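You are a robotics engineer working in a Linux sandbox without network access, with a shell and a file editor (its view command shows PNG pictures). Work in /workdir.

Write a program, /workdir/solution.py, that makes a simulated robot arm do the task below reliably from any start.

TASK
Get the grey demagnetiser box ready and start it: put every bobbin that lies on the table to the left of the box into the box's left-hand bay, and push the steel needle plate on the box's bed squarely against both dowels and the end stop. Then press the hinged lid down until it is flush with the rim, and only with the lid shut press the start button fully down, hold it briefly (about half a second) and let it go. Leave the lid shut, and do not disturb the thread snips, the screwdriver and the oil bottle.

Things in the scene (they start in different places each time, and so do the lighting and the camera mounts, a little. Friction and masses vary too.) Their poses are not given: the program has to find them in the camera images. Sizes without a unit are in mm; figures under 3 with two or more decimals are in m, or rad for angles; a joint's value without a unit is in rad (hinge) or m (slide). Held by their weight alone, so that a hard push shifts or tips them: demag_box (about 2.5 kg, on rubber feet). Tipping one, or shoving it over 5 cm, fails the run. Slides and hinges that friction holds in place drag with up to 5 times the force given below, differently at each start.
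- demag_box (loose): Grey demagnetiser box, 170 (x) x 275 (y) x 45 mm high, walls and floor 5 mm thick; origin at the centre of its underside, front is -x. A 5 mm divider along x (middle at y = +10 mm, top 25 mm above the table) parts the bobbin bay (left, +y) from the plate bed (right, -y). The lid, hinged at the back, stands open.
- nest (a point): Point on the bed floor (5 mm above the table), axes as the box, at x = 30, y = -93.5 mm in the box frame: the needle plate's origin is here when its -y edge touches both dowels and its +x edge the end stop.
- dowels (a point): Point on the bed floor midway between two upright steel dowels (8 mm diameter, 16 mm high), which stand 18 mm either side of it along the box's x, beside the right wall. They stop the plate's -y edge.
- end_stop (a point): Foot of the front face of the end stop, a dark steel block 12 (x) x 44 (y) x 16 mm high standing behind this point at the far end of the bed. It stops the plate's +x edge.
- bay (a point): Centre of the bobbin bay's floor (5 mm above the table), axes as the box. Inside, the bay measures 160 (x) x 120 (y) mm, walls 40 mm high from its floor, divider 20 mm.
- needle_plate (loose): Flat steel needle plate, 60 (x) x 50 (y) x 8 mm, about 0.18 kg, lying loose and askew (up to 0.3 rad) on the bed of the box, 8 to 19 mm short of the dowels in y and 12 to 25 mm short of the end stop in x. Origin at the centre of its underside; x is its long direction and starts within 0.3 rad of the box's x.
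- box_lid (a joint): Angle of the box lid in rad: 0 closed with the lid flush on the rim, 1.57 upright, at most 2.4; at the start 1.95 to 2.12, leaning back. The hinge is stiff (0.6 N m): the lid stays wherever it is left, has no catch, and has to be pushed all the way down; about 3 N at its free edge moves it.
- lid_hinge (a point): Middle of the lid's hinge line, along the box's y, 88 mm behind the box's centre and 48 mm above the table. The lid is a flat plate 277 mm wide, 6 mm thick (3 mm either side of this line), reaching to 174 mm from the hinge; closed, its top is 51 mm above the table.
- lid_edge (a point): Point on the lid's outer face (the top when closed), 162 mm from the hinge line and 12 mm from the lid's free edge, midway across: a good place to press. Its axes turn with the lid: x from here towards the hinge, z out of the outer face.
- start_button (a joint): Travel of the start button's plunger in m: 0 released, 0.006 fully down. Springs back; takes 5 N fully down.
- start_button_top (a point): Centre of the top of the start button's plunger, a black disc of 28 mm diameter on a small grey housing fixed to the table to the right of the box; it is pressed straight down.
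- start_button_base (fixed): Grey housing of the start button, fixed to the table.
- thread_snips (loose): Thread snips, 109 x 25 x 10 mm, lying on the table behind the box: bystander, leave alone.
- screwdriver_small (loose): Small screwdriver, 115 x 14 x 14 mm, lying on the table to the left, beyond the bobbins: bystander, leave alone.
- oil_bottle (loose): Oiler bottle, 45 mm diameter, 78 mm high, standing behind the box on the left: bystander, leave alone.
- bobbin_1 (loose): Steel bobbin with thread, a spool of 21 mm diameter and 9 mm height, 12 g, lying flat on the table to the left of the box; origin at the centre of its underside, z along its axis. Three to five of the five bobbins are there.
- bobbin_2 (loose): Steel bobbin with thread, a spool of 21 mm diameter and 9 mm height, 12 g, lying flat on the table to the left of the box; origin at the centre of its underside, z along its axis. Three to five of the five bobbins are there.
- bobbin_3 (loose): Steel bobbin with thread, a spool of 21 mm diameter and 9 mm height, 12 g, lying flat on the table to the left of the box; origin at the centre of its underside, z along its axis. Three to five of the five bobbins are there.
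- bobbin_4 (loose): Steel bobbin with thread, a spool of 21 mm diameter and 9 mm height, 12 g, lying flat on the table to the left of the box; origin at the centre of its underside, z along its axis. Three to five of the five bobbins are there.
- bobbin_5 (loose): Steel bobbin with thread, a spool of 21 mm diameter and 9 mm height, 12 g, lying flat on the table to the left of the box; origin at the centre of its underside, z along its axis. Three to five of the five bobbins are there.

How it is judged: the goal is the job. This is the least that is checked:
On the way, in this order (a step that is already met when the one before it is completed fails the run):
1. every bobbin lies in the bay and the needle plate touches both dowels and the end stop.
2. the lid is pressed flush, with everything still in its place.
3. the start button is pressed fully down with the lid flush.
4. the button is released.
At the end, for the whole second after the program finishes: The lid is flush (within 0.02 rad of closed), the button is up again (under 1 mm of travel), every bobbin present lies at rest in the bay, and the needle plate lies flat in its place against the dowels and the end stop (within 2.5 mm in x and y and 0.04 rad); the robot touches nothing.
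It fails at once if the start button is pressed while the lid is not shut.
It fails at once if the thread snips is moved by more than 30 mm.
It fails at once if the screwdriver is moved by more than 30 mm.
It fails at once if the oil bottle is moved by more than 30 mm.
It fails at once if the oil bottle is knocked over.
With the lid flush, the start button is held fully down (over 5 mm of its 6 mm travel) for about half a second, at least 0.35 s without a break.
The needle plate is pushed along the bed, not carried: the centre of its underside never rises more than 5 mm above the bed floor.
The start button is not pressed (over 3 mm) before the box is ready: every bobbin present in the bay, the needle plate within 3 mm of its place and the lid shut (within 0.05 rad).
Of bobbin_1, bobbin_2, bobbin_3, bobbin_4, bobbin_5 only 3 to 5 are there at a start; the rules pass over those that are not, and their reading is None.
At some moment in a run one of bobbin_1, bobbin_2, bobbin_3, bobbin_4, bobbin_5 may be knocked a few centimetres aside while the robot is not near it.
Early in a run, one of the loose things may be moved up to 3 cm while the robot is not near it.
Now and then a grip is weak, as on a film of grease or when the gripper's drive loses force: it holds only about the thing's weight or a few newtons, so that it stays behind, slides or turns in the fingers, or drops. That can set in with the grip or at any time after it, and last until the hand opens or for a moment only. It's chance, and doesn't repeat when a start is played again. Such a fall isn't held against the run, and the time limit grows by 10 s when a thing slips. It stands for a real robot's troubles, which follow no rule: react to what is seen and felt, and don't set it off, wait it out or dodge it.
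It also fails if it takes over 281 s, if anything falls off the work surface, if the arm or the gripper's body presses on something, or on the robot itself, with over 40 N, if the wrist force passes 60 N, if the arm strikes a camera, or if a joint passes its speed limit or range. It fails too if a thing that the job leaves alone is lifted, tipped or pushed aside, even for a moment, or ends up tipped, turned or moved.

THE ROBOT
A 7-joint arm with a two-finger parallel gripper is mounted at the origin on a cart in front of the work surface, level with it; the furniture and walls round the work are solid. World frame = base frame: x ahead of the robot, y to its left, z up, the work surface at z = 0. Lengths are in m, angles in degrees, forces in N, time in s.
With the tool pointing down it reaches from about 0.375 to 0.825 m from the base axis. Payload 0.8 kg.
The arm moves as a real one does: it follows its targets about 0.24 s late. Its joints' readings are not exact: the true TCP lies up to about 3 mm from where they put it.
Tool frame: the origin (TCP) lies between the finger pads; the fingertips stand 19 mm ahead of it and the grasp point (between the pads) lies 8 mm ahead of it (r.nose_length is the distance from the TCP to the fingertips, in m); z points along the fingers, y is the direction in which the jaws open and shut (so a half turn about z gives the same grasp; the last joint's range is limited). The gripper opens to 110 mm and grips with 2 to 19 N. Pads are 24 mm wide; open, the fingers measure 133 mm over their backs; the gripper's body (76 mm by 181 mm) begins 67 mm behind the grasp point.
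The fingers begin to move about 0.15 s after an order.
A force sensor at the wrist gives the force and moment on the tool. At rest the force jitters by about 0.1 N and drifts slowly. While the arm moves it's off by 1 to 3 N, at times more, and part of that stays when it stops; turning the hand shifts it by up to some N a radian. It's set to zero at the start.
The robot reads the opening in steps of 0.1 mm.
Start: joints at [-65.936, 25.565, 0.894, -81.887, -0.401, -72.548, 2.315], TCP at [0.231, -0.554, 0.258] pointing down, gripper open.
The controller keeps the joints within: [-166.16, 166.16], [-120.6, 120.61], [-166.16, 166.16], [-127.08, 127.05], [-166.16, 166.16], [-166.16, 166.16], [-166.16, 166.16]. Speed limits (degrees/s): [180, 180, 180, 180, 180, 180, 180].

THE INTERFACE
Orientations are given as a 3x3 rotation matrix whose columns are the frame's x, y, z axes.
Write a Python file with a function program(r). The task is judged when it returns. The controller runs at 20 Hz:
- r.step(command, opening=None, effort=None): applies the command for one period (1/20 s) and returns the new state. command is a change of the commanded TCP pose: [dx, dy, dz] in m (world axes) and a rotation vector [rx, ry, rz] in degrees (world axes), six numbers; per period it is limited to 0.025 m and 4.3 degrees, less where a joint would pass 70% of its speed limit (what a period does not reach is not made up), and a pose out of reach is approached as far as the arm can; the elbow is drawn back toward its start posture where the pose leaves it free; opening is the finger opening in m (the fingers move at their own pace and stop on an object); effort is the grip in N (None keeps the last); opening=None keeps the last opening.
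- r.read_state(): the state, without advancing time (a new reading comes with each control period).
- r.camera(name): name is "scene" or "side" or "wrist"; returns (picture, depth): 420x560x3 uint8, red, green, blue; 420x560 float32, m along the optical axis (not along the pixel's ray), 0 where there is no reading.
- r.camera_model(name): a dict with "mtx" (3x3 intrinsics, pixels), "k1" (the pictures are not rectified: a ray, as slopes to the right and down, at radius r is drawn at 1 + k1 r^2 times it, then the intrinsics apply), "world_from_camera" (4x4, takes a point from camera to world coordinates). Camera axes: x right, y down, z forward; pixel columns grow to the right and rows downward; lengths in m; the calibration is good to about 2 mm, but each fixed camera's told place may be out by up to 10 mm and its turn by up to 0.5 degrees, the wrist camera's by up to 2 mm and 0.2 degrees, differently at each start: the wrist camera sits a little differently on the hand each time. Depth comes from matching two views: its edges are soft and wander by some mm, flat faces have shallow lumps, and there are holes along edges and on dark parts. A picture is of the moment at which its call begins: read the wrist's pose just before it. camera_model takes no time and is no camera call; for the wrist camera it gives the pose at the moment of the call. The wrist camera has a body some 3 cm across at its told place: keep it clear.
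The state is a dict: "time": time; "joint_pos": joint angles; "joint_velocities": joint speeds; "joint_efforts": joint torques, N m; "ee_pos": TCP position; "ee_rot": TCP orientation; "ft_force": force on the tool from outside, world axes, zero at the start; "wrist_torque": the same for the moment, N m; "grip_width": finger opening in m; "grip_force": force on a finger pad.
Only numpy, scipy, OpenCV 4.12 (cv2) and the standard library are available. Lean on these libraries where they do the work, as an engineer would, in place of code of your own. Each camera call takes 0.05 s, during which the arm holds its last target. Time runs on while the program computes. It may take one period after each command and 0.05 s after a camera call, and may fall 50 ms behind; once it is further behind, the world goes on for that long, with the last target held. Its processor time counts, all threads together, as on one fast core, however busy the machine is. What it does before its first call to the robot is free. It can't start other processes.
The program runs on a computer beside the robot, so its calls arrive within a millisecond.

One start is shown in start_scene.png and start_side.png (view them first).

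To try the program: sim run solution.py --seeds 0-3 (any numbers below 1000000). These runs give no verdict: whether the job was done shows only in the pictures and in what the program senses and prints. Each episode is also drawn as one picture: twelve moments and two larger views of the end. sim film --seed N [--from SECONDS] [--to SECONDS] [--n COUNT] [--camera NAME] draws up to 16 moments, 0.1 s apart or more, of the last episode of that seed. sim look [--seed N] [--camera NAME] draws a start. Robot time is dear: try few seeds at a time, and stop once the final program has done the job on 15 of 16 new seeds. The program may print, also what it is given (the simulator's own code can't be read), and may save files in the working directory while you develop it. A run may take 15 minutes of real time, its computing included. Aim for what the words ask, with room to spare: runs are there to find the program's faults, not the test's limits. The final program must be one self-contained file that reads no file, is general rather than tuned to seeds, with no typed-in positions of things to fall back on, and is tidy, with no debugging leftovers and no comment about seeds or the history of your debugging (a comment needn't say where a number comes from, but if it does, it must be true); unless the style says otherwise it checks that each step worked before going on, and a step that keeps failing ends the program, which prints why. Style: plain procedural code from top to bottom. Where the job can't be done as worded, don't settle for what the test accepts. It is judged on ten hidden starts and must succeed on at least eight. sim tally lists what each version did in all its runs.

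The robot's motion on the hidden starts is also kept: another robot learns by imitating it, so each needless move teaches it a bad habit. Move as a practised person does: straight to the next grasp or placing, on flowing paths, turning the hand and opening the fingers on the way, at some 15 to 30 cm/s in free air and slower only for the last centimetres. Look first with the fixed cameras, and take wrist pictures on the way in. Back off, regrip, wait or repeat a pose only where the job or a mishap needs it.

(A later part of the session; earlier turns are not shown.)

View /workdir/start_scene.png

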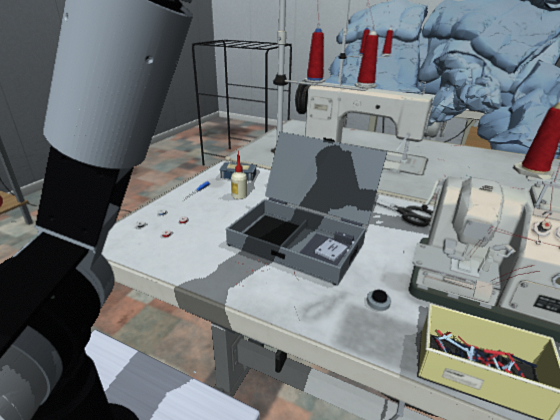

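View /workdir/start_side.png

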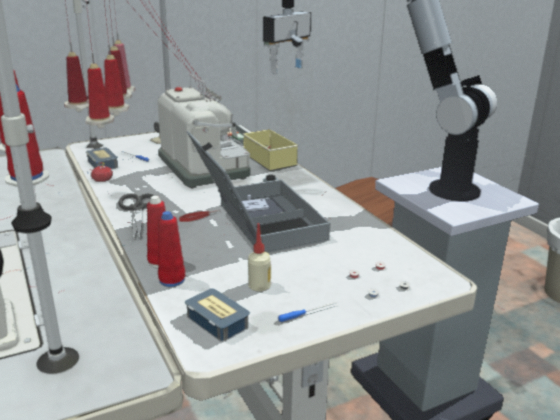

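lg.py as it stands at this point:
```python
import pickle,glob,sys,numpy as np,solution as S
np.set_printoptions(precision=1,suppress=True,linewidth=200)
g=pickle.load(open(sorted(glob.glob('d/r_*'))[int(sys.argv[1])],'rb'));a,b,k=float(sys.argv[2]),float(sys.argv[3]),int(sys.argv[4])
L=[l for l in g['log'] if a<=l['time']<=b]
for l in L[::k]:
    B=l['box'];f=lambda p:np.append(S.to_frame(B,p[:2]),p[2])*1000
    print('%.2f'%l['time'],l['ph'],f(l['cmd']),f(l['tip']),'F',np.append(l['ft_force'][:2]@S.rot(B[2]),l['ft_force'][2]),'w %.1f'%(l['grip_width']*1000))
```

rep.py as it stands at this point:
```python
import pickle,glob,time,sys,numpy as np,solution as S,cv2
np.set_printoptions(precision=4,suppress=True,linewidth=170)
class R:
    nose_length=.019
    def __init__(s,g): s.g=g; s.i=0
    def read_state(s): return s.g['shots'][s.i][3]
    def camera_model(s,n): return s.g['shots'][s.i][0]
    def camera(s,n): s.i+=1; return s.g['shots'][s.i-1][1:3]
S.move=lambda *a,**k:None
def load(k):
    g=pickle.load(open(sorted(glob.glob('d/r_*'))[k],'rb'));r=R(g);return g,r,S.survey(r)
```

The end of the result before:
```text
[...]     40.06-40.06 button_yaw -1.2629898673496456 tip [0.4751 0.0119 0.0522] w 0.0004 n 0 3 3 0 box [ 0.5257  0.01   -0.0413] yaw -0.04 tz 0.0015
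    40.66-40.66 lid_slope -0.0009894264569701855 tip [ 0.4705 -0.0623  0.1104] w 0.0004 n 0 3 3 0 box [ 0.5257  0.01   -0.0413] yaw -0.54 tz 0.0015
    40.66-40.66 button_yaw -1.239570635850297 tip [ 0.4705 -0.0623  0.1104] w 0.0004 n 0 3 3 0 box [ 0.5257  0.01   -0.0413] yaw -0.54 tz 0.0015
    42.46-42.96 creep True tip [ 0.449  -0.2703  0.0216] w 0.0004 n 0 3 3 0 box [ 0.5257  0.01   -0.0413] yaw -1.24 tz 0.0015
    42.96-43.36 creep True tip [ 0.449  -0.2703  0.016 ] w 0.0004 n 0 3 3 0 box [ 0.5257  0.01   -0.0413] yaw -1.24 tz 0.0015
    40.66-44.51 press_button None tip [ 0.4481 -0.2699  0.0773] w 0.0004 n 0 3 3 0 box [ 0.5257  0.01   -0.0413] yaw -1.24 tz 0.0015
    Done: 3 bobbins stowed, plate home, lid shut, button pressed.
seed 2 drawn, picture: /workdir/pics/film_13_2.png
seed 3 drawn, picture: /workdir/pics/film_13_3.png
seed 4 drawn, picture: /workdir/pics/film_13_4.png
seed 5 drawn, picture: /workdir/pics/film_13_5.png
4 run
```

```bash
cd /workdir; python3 lg.py -1 15.6 19.8 2; python3 lg.py -4 27.9 29.2 2;python3 lg.py -1 4.7 6 1; for k in -4 -3 -1; do python3 - <<E
import pickle,glob,numpy as np,solution as S
g=pickle.load(open(sorted(glob.glob('d/r_*'))[$k],'rb'))
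L=[l for l in g['log'] if l['ph']=='swing_lid'];z=np.mean([l['ft_force'] for l in L[18:26]],0)
print([(int(1000*S.to_frame(l['box'],l['tip'][:2])[0]),(l['ft_force']-z)[[0,2]].round(1).tolist()) for l in L[30::5]])
print([(round(l['time'],2),round(float(l['ft_force'][2]),1)) for l in g['log'][-32:-10]])
E
done
cat > o4.py <<'E'
from rep import *
ims=[]
g=pickle.load(open(sorted(glob.glob('d/r_*'))[-2],'rb'))
a=[s[1] for s in g['shots'] if 37.9<s[3]['time']<44]
g=pickle.load(open(sorted(glob.glob('d/r_*'))[-1],'rb'))
b=[s[1] for s in g['shots'] if 13<s[3]['time']<19][:3]
cv2.imwrite('pics/a.png',np.vstack([np.hstack(a[:3]),np.hstack(b)])[...,::-1])
E
python3 o4.py
```

View /workdir/pics/a.png

```text
15.60 lower [-115.3  269.1   41.5] [-111.2  266.2   72.9] F [-0.8  1.3  0.5] w 40.0
15.70 lower [-115.3  269.1   28.5] [-113.1  267.3   59.5] F [-0.2  1.8  0.6] w 40.0
15.80 lower [-115.3  269.1   15.5] [-114.   267.9   46. ] F [-0.1  2.1  0.8] w 40.0
15.90 lower [-115.3  269.1    5.6] [-114.6  268.5   32.8] F [0.1 2.1 0.1] w 40.0
16.00 lower [-115.3  269.1    1.8] [-115.1  268.8   20.6] F [-0.4  1.1 -0.3] w 40.0
16.10 lower [-115.3  269.1    1.8] [-115.7  269.    11.3] F [-0.6  1.8 -0.2] w 40.0
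16.20 lower [-115.3  269.1    1.8] [-116.   269.6    6.2] F [-0.3  1.5 -0.2] w 40.0
16.30 lower [-115.3  269.1    1.8] [-116.2  270.4    4.2] F [-0.1  1.6  0.2] w 40.0
16.40 pick [-115.3  269.1    1.8] [-116.   270.3    3.4] F [-0.1  1.6 -0.1] w 40.0
16.50 pick [-115.3  269.1    1.8] [-115.6  269.7    3.1] F [0.  1.4 0. ] w 37.0
16.60 pick [-115.3  269.1    1.8] [-115.5  269.2    2.8] F [-0.3  1.5  0.2] w 24.6
16.70 pick [-115.3  269.1    1.8] [-115.5  269.1    2.7] F [-0.3  2.1  1.4] w 20.2
16.80 pick [-115.3  269.1   11.6] [-115.5  269.     2.7] F [-0.3  1.8  1.4] w 20.2
16.90 pick [-115.3  269.1   33.3] [-116.8  267.7    3.2] F [-0.5  1.2 -0. ] w 20.2
17.00 pick [-115.3  269.1   52.7] [-119.2  265.6   11. ] F [-0.1  0.8 -1.3] w 20.2
17.10 pick [-115.3  269.1   66.1] [-119.   265.7   26.9] F [ 0.   2.6 -0.4] w 20.2
17.20 place [-110.8  261.3   74.3] [-118.3  266.4   43.5] F [-0.6  1.6 -0.2] w 20.2
17.30 place [-100.3  243.3   77.1] [-117.4  265.6   57.1] F [-0.7  2.2  0.3] w 20.2
17.40 place [-86.7 220.   76.9] [-112.1  259.4   67.1] F [-0.8  2.6  0.3] w 20.2
17.50 place [-73.1 196.7  76.6] [-102.3  244.6   72.5] F [-0.2  1.8 -0.4] w 20.2
17.60 place [-59.4 173.4  76.4] [-90.8 224.9  74.5] F [0.4 1.8 0.6] w 20.2
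17.70 place [-45.8 150.1  76.1] [-77.9 203.3  75.9] F [-0.3  1.3 -0.7] w 20.2
17.80 place [-32.2 126.7  75.8] [-64.1 181.1  77.7] F [-0.3  1.1  0.3] w 20.2
17.90 place [-18.6 103.4  75.6] [-50.5 158.2  78.2] F [-0.7  1.1  0.1] w 20.2
18.00 place [-6.5 82.7 75.3] [-37.  135.2  78. ] F [-0.5  1.4  0.1] w 20.2
18.10 place [ 2.6 67.1 75.2] [-23.8 112.6  77.8] F [-0.1  2.  -0.5] w 20.2
18.20 place [ 8.7 56.7 75.1] [-12.1  92.3  77.6] F [0.2 0.8 0. ] w 20.2
18.35 place [ 9.5 57.  70.8] [ 1.4 71.8 76.8] F [0.5 1.  0. ] w 20.2
18.45 place [ 2.3 65.2 62.9] [ 5.9 63.7 75.4] F [0.4 1.6 0.2] w 20.2
18.55 place [-8.2 78.8 54.5] [ 7.9 62.  72.4] F [-0.3  2.5 -0.5] w 20.2
18.65 place [-15.4  88.1  48.7] [ 5.4 65.6 67. ] F [0.3 1.4 0.3] w 20.2
18.75 lower [-17.7  91.   37.4] [-3.3 73.4 59.1] F [-0.1  1.8 -0. ] w 20.2
18.85 lower [-18.7  92.3  24.6] [-10.2  81.5  50.7] F [ 0.   2.  -0.1] w 20.2
18.95 lower [-19.6  93.4  13.3] [-14.2  87.1  40.2] F [-0.2  2.2 -0.2] w 20.2
19.05 lower [-20.   94.    8.1] [-16.9  90.2  28.5] F [-0.7  1.7 -0.4] w 20.2
19.15 lower [-20.   94.    7.8] [-18.8  91.8  18.6] F [-0.2  1.5 -0.2] w 20.2
19.25 lower [-20.   94.    7.8] [-19.6  92.6  12.9] F [-0.4  1.4 -0.2] w 20.2
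19.35 lower [-20.   94.    7.8] [-19.7  93.1  10.5] F [-0.3  1.4 -0.1] w 20.2
19.45 place [-20.   94.    7.8] [-19.6  93.4   9.6] F [-0.1  1.6 -0. ] w 20.2
19.55 place [-20.   94.    7.8] [-19.7  93.6   9.2] F [-0.3  1.5  0.1] w 23.2
19.65 place [-20.   94.   11.1] [-19.7  93.8   9. ] F [-0.2  1.6 -0.1] w 30.0
19.75 place [-20.   94.   27.3] [-19.9  93.9   8.9] F [0.  1.6 0.1] w 30.9
27.90 lower [-19.3 -76.6  32.1] [-23.8 -80.1  63.2] F [-1.1  0.8 -0.9] w 16.0
28.00 lower [-18.7 -76.5  19.2] [-21.3 -78.8  49.9] F [-1.1  0.2 -0.6] w 16.0
28.10 lower [-18.2 -76.4   9.9] [-19.8 -77.9  36.7] F [-1.1  0.1 -0.5] w 16.0
28.20 lower [-18.  -76.3   6.8] [-19.1 -77.3  24.6] F [-1.2 -0.  -0.7] w 16.0
28.30 lower [-18.  -76.3   6.8] [-18.8 -76.9  15.7] F [-1.8  0.4 -0.5] w 16.0
28.40 lower [-18.  -76.3   6.8] [-18.5 -76.8  11.2] F [-1.3  0.2 -0.2] w 16.0
28.50 lower [-18.  -76.3   6.8] [-18.1 -76.8   9.3] F [-1.3  0.4 -0.3] w 16.0
28.60 push_home [-14.  -76.3   6.8] [-17.9 -76.7   8.5] F [-1.3  0.2  0. ] w 16.0
28.70 creep [-12.4 -76.3   6.8] [-18.1 -76.3   7.5] F [-1.5  0.5 -0.2] w 16.0
28.80 creep [-11.3 -76.3   6.8] [-18.4 -75.7   6.1] F [-1.8  0.3  0. ] w 16.0
28.90 creep [-10.2 -76.3   6.8] [-16.  -75.8   6.3] F [-1.3  0.5 -0.1] w 16.0
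29.00 creep [ -9.1 -76.3   6.8] [-13.3 -76.2   6.9] F [-1.3  0.3 -0.2] w 16.0
29.10 creep [ -8.  -76.3   6.8] [-11.4 -76.5   7.2] F [-1.4  0.3 -0.1] w 16.0
29.20 creep [ -6.9 -76.3   6.8] [-10.4 -76.6   7.2] F [-3.   0.1  0.5] w 16.0
4.70 lower [ 11.3 280.7   3.8] [ 11.9 280.5   7.9] F [-0.3  1.4  0.2] w 40.0
4.75 lower [ 11.3 280.7   3.8] [ 11.7 280.4   6.8] F [-0.3  1.6 -0. ] w 40.0
4.80 lower [ 11.3 280.7   3.8] [ 11.5 280.3   6.1] F [-0.2  1.7  0. ] w 40.0
4.85 creep [ 11.3 280.7   3.3] [ 11.2 280.2   5.5] F [-0.1  1.7 -0.2] w 40.0
4.90 creep [ 11.3 280.7   2.7] [ 10.9 280.    5. ] F [-0.3  1.6 -0. ] w 40.0
4.95 creep [ 11.3 280.7   2.2] [ 10.6 279.9   4.5] F [-0.4  1.7 -0. ] w 40.0
5.00 creep [ 11.3 280.7   1.6] [ 10.3 279.7   4. ] F [-0.3  1.6 -0.3] w 40.0
5.05 creep [ 11.3 280.7   1.1] [ 10.  279.5   3.4] F [-0.5  1.6  0.1] w 40.0
5.10 creep [ 11.3 280.7   0.5] [  9.7 279.4   2.7] F [ 0.   1.4 -0.2] w 40.0
5.15 creep [ 11.3 280.7  -0. ] [  9.4 279.2   2. ] F [-0.4  1.3 -0. ] w 40.0
5.20 creep [ 11.3 280.7  -0.6] [  9.1 279.    1.3] F [-0.4  1.7 -0.4] w 40.0
5.25 creep [ 11.3 280.7  -1.1] [  9.3 279.1   0.8] F [-0.3  1.6  0.1] w 40.0
5.30 creep [ 11.3 280.7  -1.7] [  9.6 279.3   0.5] F [-1.9  1.2  3.6] w 40.0
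5.35 touch_down [ 11.3 280.7   1.5] [  9.6 279.3   0.5] F [-4.1  0.3  6.7] w 40.0
5.40 touch_down [ 11.3 280.7   1.8] [  9.6 279.3  -0. ] F [-4.3  0.   6.4] w 40.0
5.45 pick [ 11.3 280.7   1.8] [  9.6 279.3   0. ] F [-2.7  0.3  2.7] w 40.0
5.50 pick [ 11.3 280.7   1.8] [ 10.3 279.8   0.3] F [-0.6  1.5 -0.1] w 40.0
5.55 pick [ 11.3 280.7   1.8] [ 10.9 280.1   0.8] F [-0.4  1.4  0.1] w 40.0
5.60 pick [ 11.3 280.7   1.8] [ 11.4 280.4   1.1] F [-0.3  1.8  0.1] w 37.0
5.65 pick [ 11.3 280.7   1.8] [ 11.5 280.5   1.4] F [-0.3  1.7 -0.2] w 31.2
5.70 pick [ 11.3 280.7   1.8] [ 11.5 280.4   1.6] F [-0.2  1.5  0.2] w 24.6
5.75 pick [ 11.3 280.7   1.8] [ 11.5 280.4   1.8] F [-0.2  1.2 -0.1] w 20.3
5.80 pick [ 11.3 280.7   1.8] [ 11.4 280.3   2. ] F [-0.2  1.4 -0. ] w 20.2
5.85 pick [ 11.3 280.7   5. ] [ 11.4 280.3   2.1] F [-0.4  1.2 -0. ] w 20.2
5.90 pick [ 11.3 280.7  11.6] [ 11.4 280.3   2.3] F [-0.3  1.6 -0.1] w 20.2
5.95 pick [ 11.3 280.7  21.3] [ 11.1 280.2   2.5] F [-0.5  1.6 -0.2] w 20.2
6.00 pick [ 11.3 280.7  33.3] [ 10.5 279.8   3.1] F [-0.3  1.5 -1. ] w 20.2
[(204, [-0.0, -0.5]), (193, [-0.9, -0.6]), (178, [5.4, -2.1]), (155, [6.8, 2.4]), (128, [6.3, 7.8]), (99, [5.7, 6.1]), (73, [4.7, 7.6]), (48, [3.6, 9.0]), (24, [1.3, 8.9]), (3, [-0.4, 9.0]), (-14, [-1.9, 8.5]), (-28, [-1.9, 8.0]), (-39, [-3.0, 6.9]), (-45, [-3.5, 6.7]), (-47, [-3.0, 5.9])]
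[(42.0, 1.8), (42.05, 2.1), (42.1, 2.9), (42.15, 3.0), (42.2, 3.3), (42.25, 3.8), (42.3, 4.3), (42.35, 4.5), (42.4, 9.5), (42.45, 15.3), (42.5, 21.0), (42.55, 26.0), (42.6, 27.6), (42.65, 26.2), (42.7, 25.8), (42.75, 25.2), (42.8, 24.9), (42.85, 22.5), (42.9, 13.8), (42.95, 3.6), (43.0, 2.1), (43.05, -0.7)]
[(184, [-0.6, -0.1]), (171, [-0.2, -0.5]), (155, [6.1, -0.9]), (130, [6.4, 3.7]), (102, [5.4, 5.7]), (76, [5.0, 7.3]), (51, [3.1, 8.6]), (28, [2.2, 9.0]), (6, [0.0, 9.1]), (-12, [-1.5, 9.1]), (-26, [-1.2, 7.8]), (-38, [-3.3, 7.1]), (-44, [-3.9, 6.3]), (-47, [-3.4, 6.1])]
[(42.96, 1.8), (43.01, 2.0), (43.06, 2.5), (43.11, 3.0), (43.16, 3.4), (43.21, 4.1), (43.26, 4.5), (43.31, 4.6), (43.36, 10.4), (43.41, 15.3), (43.46, 19.8), (43.51, 24.3), (43.56, 26.9), (43.61, 25.7), (43.66, 25.0), (43.71, 24.5), (43.76, 24.5), (43.81, 22.3), (43.86, 14.2), (43.91, 3.8), (43.96, 2.9), (44.01, -0.2)]
[(190, [0.5, 0.0]), (177, [0.3, -0.5]), (161, [6.6, -1.5]), (136, [7.4, 3.0]), (108, [6.5, 6.0]), (81, [5.9, 6.8]), (56, [4.4, 7.6]), (32, [2.6, 8.6]), (10, [1.3, 8.3]), (-9, [-0.5, 8.2]), (-24, [-0.3, 6.9]), (-36, [-1.6, 6.9]), (-43, [-2.0, 5.9]), (-46, [-2.0, 5.4])]
[(55.4, 2.2), (55.45, 2.3), (55.5, 2.9), (55.55, 3.3), (55.6, 3.4), (55.65, 4.2), (55.7, 4.6), (55.75, 6.7), (55.8, 13.6), (55.85, 18.5), (55.9, 22.6), (55.95, 27.3), (56.0, 28.0), (56.05, 27.0), (56.1, 26.3), (56.15, 25.8), (56.2, 25.5), (56.25, 23.3), (56.3, 14.6), (56.35, 3.5), (56.4, 2.5), (56.45, -0.5)]
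Traceback (most recent call last):
  File "/workdir/o4.py", line 7, in <module>
    cv2.imwrite('pics/a.png',np.vstack([np.hstack(a[:3]),np.hstack(b)])[...,::-1])
                             ~~~~~~~~~^^^^^^^^^^^^^^^^^^^^^^^^^^^^^^^^^
ValueError: all the input array dimensions except for the concatenation axis must match exactly, but along dimension 1, the array at index 0 has size 1680 and the array at index 1 has size 1120
```

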